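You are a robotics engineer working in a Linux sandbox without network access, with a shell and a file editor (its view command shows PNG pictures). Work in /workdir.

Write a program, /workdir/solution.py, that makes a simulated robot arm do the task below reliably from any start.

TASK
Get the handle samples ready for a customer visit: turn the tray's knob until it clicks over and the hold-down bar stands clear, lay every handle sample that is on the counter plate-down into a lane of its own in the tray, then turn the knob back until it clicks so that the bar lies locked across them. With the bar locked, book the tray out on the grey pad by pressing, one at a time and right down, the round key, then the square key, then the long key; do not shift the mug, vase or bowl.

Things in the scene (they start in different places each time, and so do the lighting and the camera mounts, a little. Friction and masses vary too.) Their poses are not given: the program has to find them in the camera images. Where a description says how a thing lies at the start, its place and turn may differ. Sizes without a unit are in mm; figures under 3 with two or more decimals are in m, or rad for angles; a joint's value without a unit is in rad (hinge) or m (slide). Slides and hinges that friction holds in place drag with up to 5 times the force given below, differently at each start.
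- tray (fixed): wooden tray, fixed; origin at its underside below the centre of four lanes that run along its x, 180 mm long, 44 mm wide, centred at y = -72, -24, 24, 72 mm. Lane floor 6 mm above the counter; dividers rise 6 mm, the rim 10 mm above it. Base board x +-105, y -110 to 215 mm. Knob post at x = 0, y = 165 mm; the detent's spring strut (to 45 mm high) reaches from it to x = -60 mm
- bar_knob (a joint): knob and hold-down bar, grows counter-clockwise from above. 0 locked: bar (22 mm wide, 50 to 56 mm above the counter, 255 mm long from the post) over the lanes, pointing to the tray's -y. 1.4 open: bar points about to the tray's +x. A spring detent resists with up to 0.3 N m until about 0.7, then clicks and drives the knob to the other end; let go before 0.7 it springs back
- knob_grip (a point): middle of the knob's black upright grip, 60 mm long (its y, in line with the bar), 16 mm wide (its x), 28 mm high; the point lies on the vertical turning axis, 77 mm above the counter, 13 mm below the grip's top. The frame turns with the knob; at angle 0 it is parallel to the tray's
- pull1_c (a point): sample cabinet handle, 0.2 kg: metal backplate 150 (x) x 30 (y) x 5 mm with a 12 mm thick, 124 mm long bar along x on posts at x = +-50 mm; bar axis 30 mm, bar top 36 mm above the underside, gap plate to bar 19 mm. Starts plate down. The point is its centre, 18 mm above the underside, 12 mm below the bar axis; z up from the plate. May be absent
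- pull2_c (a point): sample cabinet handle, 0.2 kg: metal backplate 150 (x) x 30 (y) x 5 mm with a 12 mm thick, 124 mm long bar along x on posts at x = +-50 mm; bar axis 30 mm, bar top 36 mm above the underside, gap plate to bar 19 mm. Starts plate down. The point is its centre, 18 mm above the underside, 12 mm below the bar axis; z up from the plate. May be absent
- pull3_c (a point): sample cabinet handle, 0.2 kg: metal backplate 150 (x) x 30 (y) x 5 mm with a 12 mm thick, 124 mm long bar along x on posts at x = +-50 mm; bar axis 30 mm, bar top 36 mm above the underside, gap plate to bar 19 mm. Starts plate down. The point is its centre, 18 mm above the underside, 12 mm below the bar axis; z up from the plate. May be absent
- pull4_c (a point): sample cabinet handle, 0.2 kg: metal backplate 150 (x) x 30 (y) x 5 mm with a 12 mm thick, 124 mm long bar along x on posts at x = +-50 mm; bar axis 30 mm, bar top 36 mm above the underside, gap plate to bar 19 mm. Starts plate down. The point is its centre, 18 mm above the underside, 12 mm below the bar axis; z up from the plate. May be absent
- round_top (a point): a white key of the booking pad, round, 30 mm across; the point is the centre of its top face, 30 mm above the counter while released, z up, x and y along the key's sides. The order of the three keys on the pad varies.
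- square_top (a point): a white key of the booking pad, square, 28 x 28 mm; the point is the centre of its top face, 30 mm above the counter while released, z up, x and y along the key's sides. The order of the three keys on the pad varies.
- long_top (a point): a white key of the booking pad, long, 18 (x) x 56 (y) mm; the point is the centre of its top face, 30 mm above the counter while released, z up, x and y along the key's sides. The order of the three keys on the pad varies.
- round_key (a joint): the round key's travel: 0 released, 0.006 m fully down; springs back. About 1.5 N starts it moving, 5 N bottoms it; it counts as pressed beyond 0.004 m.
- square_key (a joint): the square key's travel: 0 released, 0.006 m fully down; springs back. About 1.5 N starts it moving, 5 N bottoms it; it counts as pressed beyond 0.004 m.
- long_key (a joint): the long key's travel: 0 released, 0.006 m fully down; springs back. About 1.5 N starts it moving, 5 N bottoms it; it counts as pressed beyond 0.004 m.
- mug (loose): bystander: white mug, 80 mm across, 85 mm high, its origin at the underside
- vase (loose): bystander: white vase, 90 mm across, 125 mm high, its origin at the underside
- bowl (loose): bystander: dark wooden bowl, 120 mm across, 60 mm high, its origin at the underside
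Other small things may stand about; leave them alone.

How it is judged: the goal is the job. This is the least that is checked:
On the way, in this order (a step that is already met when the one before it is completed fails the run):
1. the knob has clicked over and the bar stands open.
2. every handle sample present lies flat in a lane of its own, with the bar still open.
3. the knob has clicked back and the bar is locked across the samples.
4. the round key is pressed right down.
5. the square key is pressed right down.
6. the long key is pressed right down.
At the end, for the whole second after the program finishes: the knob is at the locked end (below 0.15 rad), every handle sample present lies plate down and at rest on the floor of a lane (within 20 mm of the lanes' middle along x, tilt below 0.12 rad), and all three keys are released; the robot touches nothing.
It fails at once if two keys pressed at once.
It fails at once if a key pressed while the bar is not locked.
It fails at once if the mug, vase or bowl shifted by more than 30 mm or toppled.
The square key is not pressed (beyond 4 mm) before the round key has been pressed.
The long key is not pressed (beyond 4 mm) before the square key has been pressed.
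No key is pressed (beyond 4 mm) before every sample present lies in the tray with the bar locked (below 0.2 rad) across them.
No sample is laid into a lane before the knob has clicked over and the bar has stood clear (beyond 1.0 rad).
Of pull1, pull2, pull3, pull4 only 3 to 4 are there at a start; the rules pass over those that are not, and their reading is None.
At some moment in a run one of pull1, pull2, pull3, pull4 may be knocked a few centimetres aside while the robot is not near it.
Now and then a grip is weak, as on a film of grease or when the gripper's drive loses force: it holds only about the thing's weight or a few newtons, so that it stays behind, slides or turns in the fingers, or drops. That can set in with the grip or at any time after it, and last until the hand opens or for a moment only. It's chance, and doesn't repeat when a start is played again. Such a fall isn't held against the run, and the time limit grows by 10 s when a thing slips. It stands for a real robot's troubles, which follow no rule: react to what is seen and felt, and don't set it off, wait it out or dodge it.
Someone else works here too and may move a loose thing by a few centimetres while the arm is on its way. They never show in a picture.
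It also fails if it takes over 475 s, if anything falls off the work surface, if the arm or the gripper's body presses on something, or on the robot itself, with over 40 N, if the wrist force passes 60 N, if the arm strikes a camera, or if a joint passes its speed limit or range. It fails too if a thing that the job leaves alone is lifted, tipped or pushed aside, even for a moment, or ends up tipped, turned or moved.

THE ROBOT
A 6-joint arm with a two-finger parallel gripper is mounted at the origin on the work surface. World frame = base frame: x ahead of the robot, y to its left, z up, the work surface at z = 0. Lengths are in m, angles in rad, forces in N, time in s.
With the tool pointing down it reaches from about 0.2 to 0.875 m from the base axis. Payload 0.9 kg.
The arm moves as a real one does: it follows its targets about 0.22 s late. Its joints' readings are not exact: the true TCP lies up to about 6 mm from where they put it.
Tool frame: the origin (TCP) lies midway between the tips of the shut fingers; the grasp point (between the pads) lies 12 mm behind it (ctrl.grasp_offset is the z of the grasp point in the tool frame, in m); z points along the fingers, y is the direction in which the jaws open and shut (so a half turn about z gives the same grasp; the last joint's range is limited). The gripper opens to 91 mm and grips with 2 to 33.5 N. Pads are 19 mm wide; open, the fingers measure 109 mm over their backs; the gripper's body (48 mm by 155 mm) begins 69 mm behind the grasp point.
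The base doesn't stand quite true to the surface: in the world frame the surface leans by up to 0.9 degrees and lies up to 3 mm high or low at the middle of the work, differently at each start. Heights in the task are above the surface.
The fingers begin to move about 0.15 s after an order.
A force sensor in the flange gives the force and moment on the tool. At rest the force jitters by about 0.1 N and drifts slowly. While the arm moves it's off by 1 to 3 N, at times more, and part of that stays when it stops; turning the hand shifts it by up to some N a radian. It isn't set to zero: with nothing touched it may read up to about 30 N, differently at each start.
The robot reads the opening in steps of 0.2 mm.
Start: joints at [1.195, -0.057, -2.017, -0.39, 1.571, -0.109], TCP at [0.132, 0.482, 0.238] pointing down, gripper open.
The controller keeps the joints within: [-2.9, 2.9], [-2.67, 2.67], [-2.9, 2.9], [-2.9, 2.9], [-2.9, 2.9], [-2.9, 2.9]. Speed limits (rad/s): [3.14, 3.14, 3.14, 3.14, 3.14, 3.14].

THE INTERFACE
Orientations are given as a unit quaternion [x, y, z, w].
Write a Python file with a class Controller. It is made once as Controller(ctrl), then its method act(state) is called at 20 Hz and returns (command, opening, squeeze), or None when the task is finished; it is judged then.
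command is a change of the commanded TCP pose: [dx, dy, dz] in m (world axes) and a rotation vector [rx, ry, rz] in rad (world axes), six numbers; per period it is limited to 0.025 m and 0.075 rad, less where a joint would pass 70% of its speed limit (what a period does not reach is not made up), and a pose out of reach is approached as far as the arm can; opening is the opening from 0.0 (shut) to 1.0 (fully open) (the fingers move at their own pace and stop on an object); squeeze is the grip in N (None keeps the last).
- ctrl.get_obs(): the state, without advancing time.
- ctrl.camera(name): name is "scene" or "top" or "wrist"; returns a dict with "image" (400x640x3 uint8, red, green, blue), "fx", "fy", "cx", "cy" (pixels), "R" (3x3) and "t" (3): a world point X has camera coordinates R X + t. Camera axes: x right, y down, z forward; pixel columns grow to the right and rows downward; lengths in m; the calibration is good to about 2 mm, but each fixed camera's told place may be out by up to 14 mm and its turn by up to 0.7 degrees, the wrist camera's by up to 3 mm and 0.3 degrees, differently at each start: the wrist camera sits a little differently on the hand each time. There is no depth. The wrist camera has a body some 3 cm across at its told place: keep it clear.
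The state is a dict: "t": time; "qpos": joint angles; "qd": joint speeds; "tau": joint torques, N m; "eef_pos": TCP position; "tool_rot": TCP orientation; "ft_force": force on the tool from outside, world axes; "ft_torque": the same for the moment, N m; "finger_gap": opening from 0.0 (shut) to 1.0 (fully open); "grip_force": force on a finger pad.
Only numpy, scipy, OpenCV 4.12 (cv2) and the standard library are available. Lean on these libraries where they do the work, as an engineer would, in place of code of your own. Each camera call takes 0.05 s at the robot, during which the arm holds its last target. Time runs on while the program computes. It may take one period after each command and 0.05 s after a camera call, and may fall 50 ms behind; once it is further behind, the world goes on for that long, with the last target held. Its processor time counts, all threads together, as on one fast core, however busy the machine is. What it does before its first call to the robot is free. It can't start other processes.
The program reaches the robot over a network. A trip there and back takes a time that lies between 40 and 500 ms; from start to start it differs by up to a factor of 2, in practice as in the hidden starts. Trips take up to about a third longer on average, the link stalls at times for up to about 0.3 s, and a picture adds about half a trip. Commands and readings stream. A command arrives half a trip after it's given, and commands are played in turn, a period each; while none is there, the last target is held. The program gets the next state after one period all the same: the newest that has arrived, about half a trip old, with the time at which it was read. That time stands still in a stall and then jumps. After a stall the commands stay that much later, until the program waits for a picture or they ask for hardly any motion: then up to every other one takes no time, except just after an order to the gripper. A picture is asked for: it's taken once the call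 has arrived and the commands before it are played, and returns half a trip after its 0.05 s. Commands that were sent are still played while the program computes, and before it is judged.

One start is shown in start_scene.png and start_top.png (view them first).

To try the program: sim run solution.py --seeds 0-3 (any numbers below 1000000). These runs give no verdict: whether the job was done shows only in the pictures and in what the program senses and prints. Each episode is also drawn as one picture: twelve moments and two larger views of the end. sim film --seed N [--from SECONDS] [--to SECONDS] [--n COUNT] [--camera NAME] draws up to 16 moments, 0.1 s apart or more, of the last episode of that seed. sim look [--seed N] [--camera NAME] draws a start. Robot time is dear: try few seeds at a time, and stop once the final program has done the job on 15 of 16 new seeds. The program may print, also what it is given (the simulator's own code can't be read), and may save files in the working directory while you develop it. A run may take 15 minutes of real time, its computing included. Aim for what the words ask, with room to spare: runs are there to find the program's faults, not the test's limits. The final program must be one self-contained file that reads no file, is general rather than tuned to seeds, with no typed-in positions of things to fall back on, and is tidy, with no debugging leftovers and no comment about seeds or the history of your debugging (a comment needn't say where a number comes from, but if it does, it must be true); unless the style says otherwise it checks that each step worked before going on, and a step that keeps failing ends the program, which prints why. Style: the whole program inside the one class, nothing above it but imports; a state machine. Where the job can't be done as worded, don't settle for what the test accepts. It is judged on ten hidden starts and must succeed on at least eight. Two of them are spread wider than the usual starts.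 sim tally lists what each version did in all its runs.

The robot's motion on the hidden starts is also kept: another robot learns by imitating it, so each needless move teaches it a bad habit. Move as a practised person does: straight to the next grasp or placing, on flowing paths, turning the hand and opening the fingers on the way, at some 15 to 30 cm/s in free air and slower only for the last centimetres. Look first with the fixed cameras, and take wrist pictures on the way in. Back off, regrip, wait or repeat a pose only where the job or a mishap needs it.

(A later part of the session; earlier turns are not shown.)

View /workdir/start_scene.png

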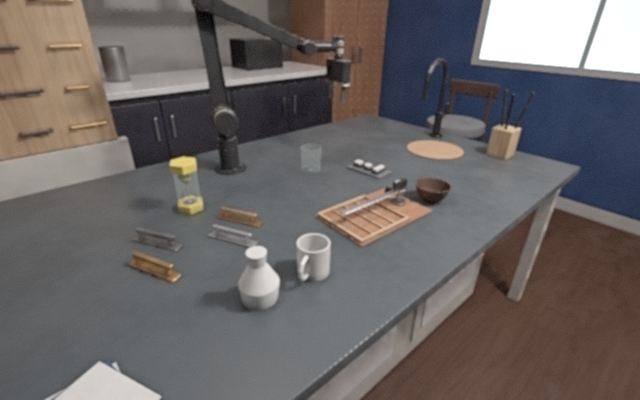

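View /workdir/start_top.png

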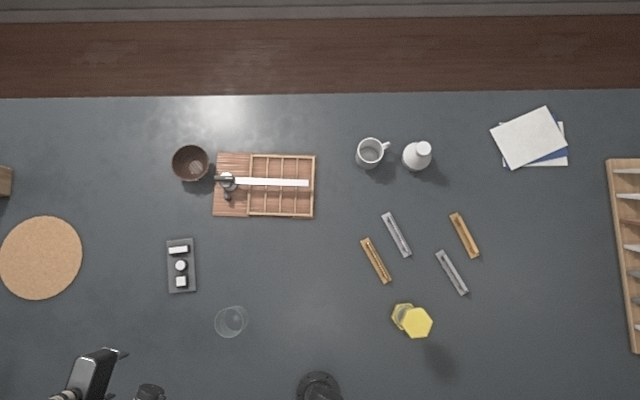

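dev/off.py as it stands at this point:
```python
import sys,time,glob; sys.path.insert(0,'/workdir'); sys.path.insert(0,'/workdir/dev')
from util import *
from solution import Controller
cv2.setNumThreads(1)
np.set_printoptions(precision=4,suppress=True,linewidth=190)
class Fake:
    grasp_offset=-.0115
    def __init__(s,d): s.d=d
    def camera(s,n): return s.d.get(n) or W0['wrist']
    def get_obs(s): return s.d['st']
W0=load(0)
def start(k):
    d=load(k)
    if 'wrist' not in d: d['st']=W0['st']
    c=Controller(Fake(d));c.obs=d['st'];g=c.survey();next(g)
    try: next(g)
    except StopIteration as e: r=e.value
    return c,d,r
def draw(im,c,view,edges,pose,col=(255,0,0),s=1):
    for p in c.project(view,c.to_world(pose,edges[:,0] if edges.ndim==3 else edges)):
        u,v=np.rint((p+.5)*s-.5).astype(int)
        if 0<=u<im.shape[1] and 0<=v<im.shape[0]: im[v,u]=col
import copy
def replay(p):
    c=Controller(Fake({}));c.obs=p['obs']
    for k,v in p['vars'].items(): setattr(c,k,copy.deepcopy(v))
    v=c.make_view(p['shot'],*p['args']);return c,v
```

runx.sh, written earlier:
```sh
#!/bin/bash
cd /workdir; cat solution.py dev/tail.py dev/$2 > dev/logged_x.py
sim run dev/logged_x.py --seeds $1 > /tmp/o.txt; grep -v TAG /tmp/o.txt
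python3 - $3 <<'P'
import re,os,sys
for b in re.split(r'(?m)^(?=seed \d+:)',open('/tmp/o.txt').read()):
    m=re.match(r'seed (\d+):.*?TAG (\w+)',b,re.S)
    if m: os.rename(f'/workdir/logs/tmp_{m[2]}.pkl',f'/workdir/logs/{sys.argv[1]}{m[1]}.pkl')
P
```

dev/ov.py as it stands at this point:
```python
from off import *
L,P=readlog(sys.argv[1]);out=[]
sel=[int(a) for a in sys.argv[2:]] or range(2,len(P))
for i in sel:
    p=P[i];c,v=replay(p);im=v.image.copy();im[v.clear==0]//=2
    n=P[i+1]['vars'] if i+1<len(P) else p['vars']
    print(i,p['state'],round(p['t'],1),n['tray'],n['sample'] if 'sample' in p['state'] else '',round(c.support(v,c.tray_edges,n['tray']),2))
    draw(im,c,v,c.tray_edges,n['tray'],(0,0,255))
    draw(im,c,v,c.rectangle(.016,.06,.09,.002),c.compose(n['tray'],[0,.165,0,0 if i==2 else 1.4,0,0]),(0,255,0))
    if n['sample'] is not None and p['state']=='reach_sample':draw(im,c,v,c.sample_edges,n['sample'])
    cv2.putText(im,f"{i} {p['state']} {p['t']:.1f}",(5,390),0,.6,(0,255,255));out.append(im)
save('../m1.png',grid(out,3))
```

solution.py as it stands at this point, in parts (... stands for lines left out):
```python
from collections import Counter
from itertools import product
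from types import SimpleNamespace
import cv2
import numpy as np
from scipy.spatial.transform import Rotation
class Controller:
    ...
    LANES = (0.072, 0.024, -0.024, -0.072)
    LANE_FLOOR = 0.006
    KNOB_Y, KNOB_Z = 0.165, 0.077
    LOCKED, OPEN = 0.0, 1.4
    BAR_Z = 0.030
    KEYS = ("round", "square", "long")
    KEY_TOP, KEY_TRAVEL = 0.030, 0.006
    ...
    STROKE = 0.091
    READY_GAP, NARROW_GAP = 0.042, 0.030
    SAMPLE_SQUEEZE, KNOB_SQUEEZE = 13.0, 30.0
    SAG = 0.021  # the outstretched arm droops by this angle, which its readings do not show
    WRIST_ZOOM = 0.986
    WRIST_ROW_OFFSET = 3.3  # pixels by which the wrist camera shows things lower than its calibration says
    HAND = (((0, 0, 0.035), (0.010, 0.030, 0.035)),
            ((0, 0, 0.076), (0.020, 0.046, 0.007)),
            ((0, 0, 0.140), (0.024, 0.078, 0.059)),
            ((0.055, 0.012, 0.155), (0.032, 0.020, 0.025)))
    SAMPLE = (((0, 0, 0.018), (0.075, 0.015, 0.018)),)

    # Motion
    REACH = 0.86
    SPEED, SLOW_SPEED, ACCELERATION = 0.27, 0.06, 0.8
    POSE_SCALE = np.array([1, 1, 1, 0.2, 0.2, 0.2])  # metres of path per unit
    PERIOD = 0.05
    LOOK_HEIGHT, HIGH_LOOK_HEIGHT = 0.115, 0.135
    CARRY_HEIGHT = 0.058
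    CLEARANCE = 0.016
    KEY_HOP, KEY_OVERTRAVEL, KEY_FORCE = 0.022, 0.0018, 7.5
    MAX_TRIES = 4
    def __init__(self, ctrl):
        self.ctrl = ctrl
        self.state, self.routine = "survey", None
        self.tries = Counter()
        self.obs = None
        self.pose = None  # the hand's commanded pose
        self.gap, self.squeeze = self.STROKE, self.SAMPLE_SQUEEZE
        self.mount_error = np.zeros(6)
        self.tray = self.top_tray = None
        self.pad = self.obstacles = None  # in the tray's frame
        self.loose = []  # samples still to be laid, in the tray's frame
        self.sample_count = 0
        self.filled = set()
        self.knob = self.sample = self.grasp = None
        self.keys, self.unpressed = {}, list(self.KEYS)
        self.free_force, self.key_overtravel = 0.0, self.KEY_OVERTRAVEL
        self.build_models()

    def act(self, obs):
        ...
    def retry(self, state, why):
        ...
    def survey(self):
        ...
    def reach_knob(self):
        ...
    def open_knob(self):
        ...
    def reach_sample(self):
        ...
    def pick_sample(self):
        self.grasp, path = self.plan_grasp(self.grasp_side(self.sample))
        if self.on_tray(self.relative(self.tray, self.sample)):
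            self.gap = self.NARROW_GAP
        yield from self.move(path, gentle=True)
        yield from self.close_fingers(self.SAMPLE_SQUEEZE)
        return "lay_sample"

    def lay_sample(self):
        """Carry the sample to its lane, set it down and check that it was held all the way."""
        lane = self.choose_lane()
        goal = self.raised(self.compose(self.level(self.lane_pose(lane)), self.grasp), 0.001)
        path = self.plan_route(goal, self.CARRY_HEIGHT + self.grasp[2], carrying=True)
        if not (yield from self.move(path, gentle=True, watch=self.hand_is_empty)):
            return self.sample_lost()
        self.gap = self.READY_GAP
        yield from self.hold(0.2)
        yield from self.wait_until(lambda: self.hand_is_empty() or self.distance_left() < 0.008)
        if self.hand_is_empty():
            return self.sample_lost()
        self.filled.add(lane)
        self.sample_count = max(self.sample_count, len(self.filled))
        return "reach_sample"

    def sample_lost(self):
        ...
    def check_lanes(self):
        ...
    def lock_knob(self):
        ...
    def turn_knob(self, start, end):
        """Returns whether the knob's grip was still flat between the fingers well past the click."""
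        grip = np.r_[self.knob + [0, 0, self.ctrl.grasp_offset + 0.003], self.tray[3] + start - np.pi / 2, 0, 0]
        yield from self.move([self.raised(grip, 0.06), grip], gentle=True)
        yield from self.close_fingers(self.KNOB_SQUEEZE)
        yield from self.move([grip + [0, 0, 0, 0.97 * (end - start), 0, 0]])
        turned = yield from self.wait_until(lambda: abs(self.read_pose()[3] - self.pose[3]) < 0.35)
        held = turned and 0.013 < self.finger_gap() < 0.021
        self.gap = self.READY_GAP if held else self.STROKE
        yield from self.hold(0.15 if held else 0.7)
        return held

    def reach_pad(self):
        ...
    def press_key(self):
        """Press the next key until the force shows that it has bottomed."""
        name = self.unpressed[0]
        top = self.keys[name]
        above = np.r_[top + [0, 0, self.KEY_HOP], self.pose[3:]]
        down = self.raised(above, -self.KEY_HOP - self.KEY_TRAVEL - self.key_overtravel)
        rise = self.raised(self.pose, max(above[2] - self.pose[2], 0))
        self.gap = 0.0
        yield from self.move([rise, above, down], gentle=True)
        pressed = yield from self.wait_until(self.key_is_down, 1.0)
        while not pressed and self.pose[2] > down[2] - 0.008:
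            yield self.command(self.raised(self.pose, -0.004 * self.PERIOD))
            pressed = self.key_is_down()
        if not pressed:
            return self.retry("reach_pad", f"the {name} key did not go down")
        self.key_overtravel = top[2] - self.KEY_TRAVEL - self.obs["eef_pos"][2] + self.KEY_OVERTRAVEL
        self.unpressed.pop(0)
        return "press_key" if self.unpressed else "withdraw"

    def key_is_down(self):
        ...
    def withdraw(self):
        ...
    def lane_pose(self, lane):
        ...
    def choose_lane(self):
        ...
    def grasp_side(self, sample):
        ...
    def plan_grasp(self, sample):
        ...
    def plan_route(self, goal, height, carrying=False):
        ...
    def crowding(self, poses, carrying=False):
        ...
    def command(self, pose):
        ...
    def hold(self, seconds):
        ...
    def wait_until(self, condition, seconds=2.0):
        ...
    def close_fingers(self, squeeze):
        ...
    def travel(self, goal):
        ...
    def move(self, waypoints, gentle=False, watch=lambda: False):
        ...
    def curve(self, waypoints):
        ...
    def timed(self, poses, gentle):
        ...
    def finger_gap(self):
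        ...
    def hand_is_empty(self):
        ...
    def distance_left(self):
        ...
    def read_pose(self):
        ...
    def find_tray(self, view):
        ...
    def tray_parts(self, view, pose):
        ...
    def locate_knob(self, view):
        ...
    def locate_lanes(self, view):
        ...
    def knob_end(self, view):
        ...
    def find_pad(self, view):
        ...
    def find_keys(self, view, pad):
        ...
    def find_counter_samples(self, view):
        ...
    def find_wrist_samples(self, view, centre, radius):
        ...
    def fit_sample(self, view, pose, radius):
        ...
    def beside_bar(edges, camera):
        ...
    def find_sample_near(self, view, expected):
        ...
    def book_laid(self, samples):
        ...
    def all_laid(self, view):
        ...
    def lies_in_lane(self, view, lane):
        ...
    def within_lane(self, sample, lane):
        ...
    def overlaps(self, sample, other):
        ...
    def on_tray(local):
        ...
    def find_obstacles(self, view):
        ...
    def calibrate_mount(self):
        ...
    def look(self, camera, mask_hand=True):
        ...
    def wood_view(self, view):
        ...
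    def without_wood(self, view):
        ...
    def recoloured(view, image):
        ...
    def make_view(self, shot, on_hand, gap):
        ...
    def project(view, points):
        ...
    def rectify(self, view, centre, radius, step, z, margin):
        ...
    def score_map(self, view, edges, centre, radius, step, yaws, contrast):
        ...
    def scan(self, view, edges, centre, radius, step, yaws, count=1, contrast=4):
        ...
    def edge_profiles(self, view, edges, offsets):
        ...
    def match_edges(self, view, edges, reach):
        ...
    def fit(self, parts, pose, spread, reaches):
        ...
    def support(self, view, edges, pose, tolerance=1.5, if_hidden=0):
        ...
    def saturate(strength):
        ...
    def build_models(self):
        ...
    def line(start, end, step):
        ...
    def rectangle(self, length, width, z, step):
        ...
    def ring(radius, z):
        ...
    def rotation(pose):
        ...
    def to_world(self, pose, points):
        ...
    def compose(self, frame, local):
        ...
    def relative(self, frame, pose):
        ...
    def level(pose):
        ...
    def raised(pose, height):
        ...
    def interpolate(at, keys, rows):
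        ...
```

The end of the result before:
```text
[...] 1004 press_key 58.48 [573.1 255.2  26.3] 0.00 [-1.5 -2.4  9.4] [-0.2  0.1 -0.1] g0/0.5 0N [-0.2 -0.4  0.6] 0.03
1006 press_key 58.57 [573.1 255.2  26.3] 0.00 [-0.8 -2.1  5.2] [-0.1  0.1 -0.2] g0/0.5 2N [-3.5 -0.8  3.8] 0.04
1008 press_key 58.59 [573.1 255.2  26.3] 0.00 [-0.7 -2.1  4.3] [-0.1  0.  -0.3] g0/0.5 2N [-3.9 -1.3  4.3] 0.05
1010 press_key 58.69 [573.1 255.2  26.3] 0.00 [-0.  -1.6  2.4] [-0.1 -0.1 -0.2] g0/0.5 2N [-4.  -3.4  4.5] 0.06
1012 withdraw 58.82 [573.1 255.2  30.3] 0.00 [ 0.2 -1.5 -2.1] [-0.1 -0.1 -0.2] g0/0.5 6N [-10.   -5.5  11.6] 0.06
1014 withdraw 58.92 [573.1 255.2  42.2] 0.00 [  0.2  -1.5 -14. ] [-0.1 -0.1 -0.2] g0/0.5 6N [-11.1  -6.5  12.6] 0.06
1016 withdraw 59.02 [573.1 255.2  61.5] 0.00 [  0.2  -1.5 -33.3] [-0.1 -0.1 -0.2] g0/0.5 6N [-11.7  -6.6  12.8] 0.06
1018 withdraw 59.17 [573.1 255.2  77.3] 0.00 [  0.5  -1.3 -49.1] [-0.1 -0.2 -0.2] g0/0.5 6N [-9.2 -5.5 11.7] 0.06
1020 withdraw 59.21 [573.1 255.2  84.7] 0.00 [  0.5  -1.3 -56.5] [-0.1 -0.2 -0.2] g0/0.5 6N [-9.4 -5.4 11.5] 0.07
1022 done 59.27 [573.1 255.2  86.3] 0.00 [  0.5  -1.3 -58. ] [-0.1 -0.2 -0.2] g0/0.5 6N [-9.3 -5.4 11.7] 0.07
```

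```bash
cd /workdir/dev && cat > t_kz.py <<'P'
from off import *
np.set_printoptions(precision=1)
for k in sys.argv[1:]:
    L,P=readlog(k)
    p=[p for p in P if p['state']=='reach_pad'][0];c,v=replay(p);pad=c.compose(c.tray,c.pad);ks=c.find_keys(v,pad)
    K=[r for r in L if r[0] in('press_key','withdraw')];f0=K[3][1]['ft_force'][2];o=[]
    white=c.recoloured(v,v.image[...,1])
    for n,t in ks.items():
        R=np.array([(r[1]['eef_pos'][2]*1e3,r[1]['ft_force'][2]-f0,r[1]['t']) for r in K if np.linalg.norm(r[1]['eef_pos'][:2]-t[:2])<.006]);R=R[:R[:,0].argmin()+1];R=R[R[:,0]<t[2]*1e3+5]
        true=R[np.argmax(R[:,1]>7),0]+6
        q=c.fit([(white,c.key_edges[n])],np.r_[t-[0,0,.03],pad[3:]],[.005,.005,.02,.05,0,0],(3,2,2))
        o.append((t[2]*1e3-true,q[2]*1e3+30-true))
    o=np.array(o);print(k,'plane',o[:,0],'own',o[:,1],'pad',round((c.fit([(v,c.pad_edges)],pad,[.01,.01,.02,.05,0,0],(12,8,4,2))[2]+.03)*1e3-true,1),'tray',c.tray[:3]*1e3,c.tray[4:]*1e3,'pad',pad[:2]*1e3)
    # release heights
    import itertools
    for s,g in itertools.groupby(enumerate(L),lambda r:r[1][0]):
        if s=='lay_sample':
            g=list(g);e=g[-1][0];S=L[e-25:e+25];f=np.array([r[1]['ft_force'][2] for r in S]);f-=L[e+30][1]['ft_force'][2]
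            print('     lay Fz',f[::3])
P
python3 t_kz.py 110 118 129 0 3 11 119
```

```text
110 plane [2.4 3.7 3.3] own [-5.6  3.5  3.9] pad 16.1 tray [681.5 -30.3   6.5] [-5.2  2.2] pad [456.8 285.3]
     lay Fz [-1.5 -1.5 -1.6 -2.3 -1.6 -1.5 -1.4 -1.3 -2.  -1.3  0.3  0.6  0.5  0.5 -0.  -0.5 -0. ]
     lay Fz [-1.4 -3.9 -3.  -2.6 -2.7 -0.9 -2.7 -2.6 -2.4 -2.6  0.5  0.3  0.7  0.6 -0.7 -0.6 -0. ]
     lay Fz [-2.1 -3.6 -1.8 -2.6 -2.7 -3.4 -3.1 -2.9 -2.6 -1.4  0.8  0.4  0.4  0.2 -0.1 -1.3 -0.6]
118 plane [2.  2.6 2.4] own [-5.9 -0.7  2.4] pad 6.1 tray [641.6 -39.3   6. ] [-0.3  2.6] pad [570.  254.1]
     lay Fz [-0.  -0.6 -0.7 -1.8 -0.2 -1.4 -1.  -1.4 -1.3 -0.8  1.1  0.9  0.6  0.8  0.3 -0.8  0.3]
     lay Fz [-1.8 -1.3 -0.9 -2.6 -2.2 -4.3 -1.2 -1.2 -1.7 -2.7  0.4  0.4  0.4  0.3 -0.2 -0.7  1.4]
     lay Fz [-2.1 -3.4 -2.6 -0.1 -3.  -2.7 -2.5 -2.5 -2.7 -0.1 -0.7 -0.3 -0.1  0.4 -1.4 -1.1 -0.8]
     lay Fz [-1.7  0.7 -1.9 -3.2 -1.8 -0.2 -1.4 -1.4 -1.4 -0.1  0.4  0.5  0.3  0.3 -0.6 -0.1  1.1]
129 plane [-0.4  0.2  0.8] own [-6.3 -0.5 -0.9] pad 12.0 tray [457.5  94.4   6.9] [-5.3  1. ] pad [539.5 426.3]
     lay Fz [-2.3 -1.9 -1.8 -1.1 -2.4 -1.1 -0.8 -3.  -1.7 -2.1  0.1  0.   0.3  0.3 -0.9 -2.1  0.3]
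     lay Fz [-2.7 -2.8 -2.7 -2.4 -2.5 -2.5 -4.2 -3.9 -3.3 -3.6 -0.9 -0.8 -0.9 -1.2 -2.  -1.5 -1.2]
     lay Fz [-2.7 -1.6 -3.3 -2.4 -3.  -0.3 -0.9 -1.5 -1.4 -3.   0.   0.2  0.3 -0.1 -1.2  0.1  0.1]
     lay Fz [-0.6 -2.2 -3.1 -2.2 -1.7 -2.  -0.8 -2.5 -2.3 -2.4  0.2 -0.2  0.3  0.1 -1.2 -0.1  0.9]
0 plane [-4.7 -4.4 -4.1] own [-6.7 -0.9  0.2] pad 4.7 tray [477.1 124.3   5.8] [0. 0.] pad [437.  501.5]
     lay Fz [-0.7 -0.1 -0.2 -0.2 -0.5  0.6  0.5 -0.3  0.5  0.6  1.9  2.   2.   2.   1.9  1.6  1.8]
     lay Fz [-2.3 -2.3 -2.5 -2.3 -1.8 -1.5 -0.1 -1.7 -1.1 -1.6  1.1  1.1  0.8  0.7  0.8  0.5 -0.5]
     lay Fz [-2.9 -2.8 -3.9 -3.1 -2.9 -3.6 -3.6 -3.7 -4.1 -3.5 -1.5 -1.9 -1.4 -1.4 -2.6 -2.6 -1.2]
     lay Fz [-2.3 -2.9 -2.4 -1.6 -3.1 -2.3 -1.  -2.5 -2.2 -2.5 -0.1  0.3  0.  -0.  -1.3 -1.4 -0.8]
3 plane [-3.2 -4.4 -3.8] own [-5.9  0.8  2.6] pad 15.5 tray [469.9 -58.3  -2.3] [-0.  0.] pad [548.2 261.6]
     lay Fz [-4.2 -3.3 -3.2 -3.3 -3.2 -3.7 -2.1 -3.3 -3.2 -3.3 -0.3 -0.4 -0.8 -1.1 -1.6 -1.3 -0.7]
     lay Fz [-2.  -3.7 -3.7 -4.4 -3.4 -1.8 -3.  -2.9 -3.6 -3.6 -1.  -1.4 -1.1 -1.  -3.1 -1.4 -1.7]
     lay Fz [-1.4 -0.8 -2.  -2.1 -1.6 -1.  -3.  -1.7 -2.3 -0.5  0.2  0.5  1.1  1.   0.3 -0.3  0.4]
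11 plane [-1.1 -0.7 -0.3] own [-5.4  0.5 -0.6] pad 5.7 tray [474.1  16.8  -2.1] [ 0. -0.] pad [562.7 315.7]
     lay Fz [-2.8 -3.5 -3.3 -3.4 -3.2 -3.3 -3.3 -3.5 -2.8 -3.8 -1.5 -1.2 -1.5 -2.9 -2.5 -1.3 -0.6]
     lay Fz [-2.1 -0.8 -3.5 -4.2 -2.6 -3.1 -2.6 -2.3 -2.3 -2.6 -0.3 -0.5 -0.8 -1.  -1.4 -1.9  0.3]
     lay Fz [-3.4 -1.1 -3.2 -2.7 -1.7 -2.  -1.7 -0.8 -1.2 -1.9  0.2  0.4  0.1 -0.2 -1.5 -0.9  0.5]
     lay Fz [ 0.2  1.  -2.8 -2.7 -1.8 -1.6 -0.7 -1.6 -1.1 -0.1 -0.2  0.1  0.1 -0.9  0.2 -1.1  0.8]
Traceback (most recent call last):
  File "/workdir/dev/t_kz.py", line 9, in <module>
    R=np.array([(r[1]['eef_pos'][2]*1e3,r[1]['ft_force'][2]-f0,r[1]['t']) for r in K if np.linalg.norm(r[1]['eef_pos'][:2]-t[:2])<.006]);R=R[:R[:,0].argmin()+1];R=R[R[:,0]<t[2]*1e3+5]
                                                                                                                                              ~^^^^^
IndexError: too many indices for array: array is 1-dimensional, but 2 were indexed
```

```bash
cd /workdir && python3 - <<'P'
s=open('solution.py').read()
def rep(a,b):
    global s
    assert s.count(a)==1,(a,s.count(a))
    s=s.replace(a,b)
rep('''        down = self.raised(above, -self.KEY_HOP - self.KEY_TRAVEL - self.key_overtravel)
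''','''        down = self.raised(above, -self.KEY_HOP - self.key_depth)
''')
rep('''        pressed = yield from self.wait_until(self.key_is_down, 1.0)
        while not pressed and self.pose[2] > down[2] - 0.008:
            yield self.command(self.raised(self.pose, -0.004 * self.PERIOD))
            pressed = self.key_is_down()
        if not pressed:
            return self.retry("reach_pad", f"the {name} key did not go down")
        self.key_overtravel = top[2] - self.KEY_TRAVEL - self.obs["eef_pos"][2] + self.KEY_OVERTRAVEL
''','''        while not self.key_is_down():
            if self.pose[2] < down[2] - 0.012:
                return self.retry("reach_pad", f"the {name} key did not go down")
            yield self.command(self.raised(self.pose, -self.PRESS_SPEED * self.PERIOD))
        self.key_depth = top[2] - self.obs["eef_pos"][2] + self.KEY_OVERTRAVEL
''')
rep("self.free_force, self.key_overtravel = 0.0, self.KEY_OVERTRAVEL","self.free_force, self.key_depth = 0.0, self.KEY_TRAVEL + self.KEY_OVERTRAVEL / 2")
rep("SPEED, SLOW_SPEED, ACCELERATION = 0.27, 0.06, 0.8","SPEED, SLOW_SPEED, PRESS_SPEED, ACCELERATION = 0.27, 0.06, 0.003, 0.8")
rep('''        self.gap = self.READY_GAP
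        yield from self.hold(0.2)
        yield from self.wait_until(lambda: self.hand''','''        yield from self.hold(0.15)
        self.gap = self.READY_GAP
        yield from self.hold(0.2)
        yield from self.wait_until(lambda: self.hand''')
rep("goal = self.raised(self.compose(self.level(self.lane_pose(lane)), self.grasp), 0.001)","goal = self.compose(self.level(self.lane_pose(lane)), self.grasp)")
open('solution.py','w').write(s)
P
cat > dev/tail_drop.py <<'P'

Base2=Controller
class Controller(Base2):
    k=0;n=0;dropped=set();lane_=0
    D=[0.13,0.085,0.05,0.02]
    def choose_lane(s):
        s.lane_=super().choose_lane();return s.lane_
    def act(s,obs):
        r=super().act(obs)
        if s.state=='lay_sample':
            i=len(s.filled)
            d=np.linalg.norm((s.pose-s.lane_pose(s.lane_))[:2])
            if i not in s.dropped and d<s.D[i]: s.dropped.add(i);s.k=4;print(f"{obs['t']:.1f} INJECT drop {i} d={d:.3f}")
        if s.k>0 and r is not None: s.k-=1;r=(r[0],0.3,r[2])
        return r
P
dev/runx.sh 6,95 tail_drop.py d; sim tally | tail -3
```

```text
seed 6: ran (81.82 s, 5.62 s of it while the program computed)
  peaks (forces smoothed over 0.04 s; joint_speed as a share of its limit): {'wrist_N': 24.07, 'joint_speed': 0.47}; upsets: ['pull1 knocked at 19.1 s']
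  printed:
    15.2 INJECT drop 0 d=0.128
    16.2 s: sample 1 slipped from the fingers; trying again.
    18.0 s: no loose sample where one was expected.
    31.9 INJECT drop 1 d=0.079
    33.0 s: sample 2 slipped from the fingers; trying again.
    45.1 INJECT drop 2 d=0.047
    46.2 s: sample 3 slipped from the fingers; trying again.
    47.8 s: no loose sample where one was expected.
    50.4 s: not every sample lies in a lane; trying again.
    57.8 s: no loose sample where one was expected.
    60.7 s: not every sample lies in a lane; trying again.
    67.8 s: no loose sample where one was expected.
    69.9 s: no loose sample where one was expected.
    72.9 s: not every sample lies in a lane; trying again.
    75.1 s: no loose sample where one was expected.
    77.1 s: no loose sample where one was expected.
    Giving up: not every sample lies in a lane, 4 times.
seed 95: ran (74.5 s, 3.77 s of it while the program computed)
  peaks (forces smoothed over 0.04 s; joint_speed as a share of its limit): {'wrist_N': 17.09, 'joint_speed': 0.46}; upsets: ['pull1 was moved 34 mm at 12.7 s', 'pull1 knocked at 22.0 s']
  printed:
    15.9 INJECT drop 0 d=0.121
    17.0 s: sample 1 slipped from the fingers; trying again.
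    28.6 INJECT drop 1 d=0.081
    29.7 s: sample 2 slipped from the fingers; trying again.
    40.8 s: sample 3 slipped from the fingers; trying again.
    46.0 INJECT drop 2 d=0.047
    47.0 s: sample 3 slipped from the fingers; trying again.
    48.7 s: no loose sample where one was expected.
    55.3 INJECT drop 3 d=0.020
    56.4 s: sample 4 slipped from the fingers; trying again.
    58.0 s: no loose sample where one was expected.
    59.7 s: not every sample lies in a lane; trying again.
    61.4 s: no loose sample where one was expected.
    63.1 s: not every sample lies in a lane; trying again.
    64.7 s: no loose sample where one was expected.
    67.2 s: not every sample lies in a lane; trying again.
    69.6 s: no loose sample where one was expected.
    Giving up: not every sample lies in a lane, 4 times.
seed 6 drawn, picture: /workdir/pics/film_161_6.png
seed 95 drawn, picture: /workdir/pics/film_161_95.png
2 run
version 8, dev/logged.py: 3 runs, on seeds 110,118,129; peak wrist force 29 N, highest fall 2 mm, largest shift of a thing to be left alone 0 mm
version 9, dev/logged_x.py: 2 runs, on seeds 6,95; peak wrist force 24 N, highest fall 58 mm, largest shift of a thing to be left alone 0 mm
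The program as it stands hasn't run.
```

View /workdir/pics/film_161_6.png

```bash
cd /workdir/dev && cat > t_pics.py <<'P'
from off import *
for j,k in enumerate(sys.argv[1:]):
    L,P=readlog(k);out=[]
    for i,p in enumerate(P):
        if i<3: continue
        im=p['shot']['image'][:360,80:560].copy();cv2.putText(im,f"{i} {p['state']} {p['t']:.1f}",(5,18),0,.55,(0,255,255),2);out.append(im)
    save(f'../m{j+1}.png',grid(out[:20],4))
P
python3 t_pics.py d6 d95
```

View /workdir/m1.png

View /workdir/m2.png

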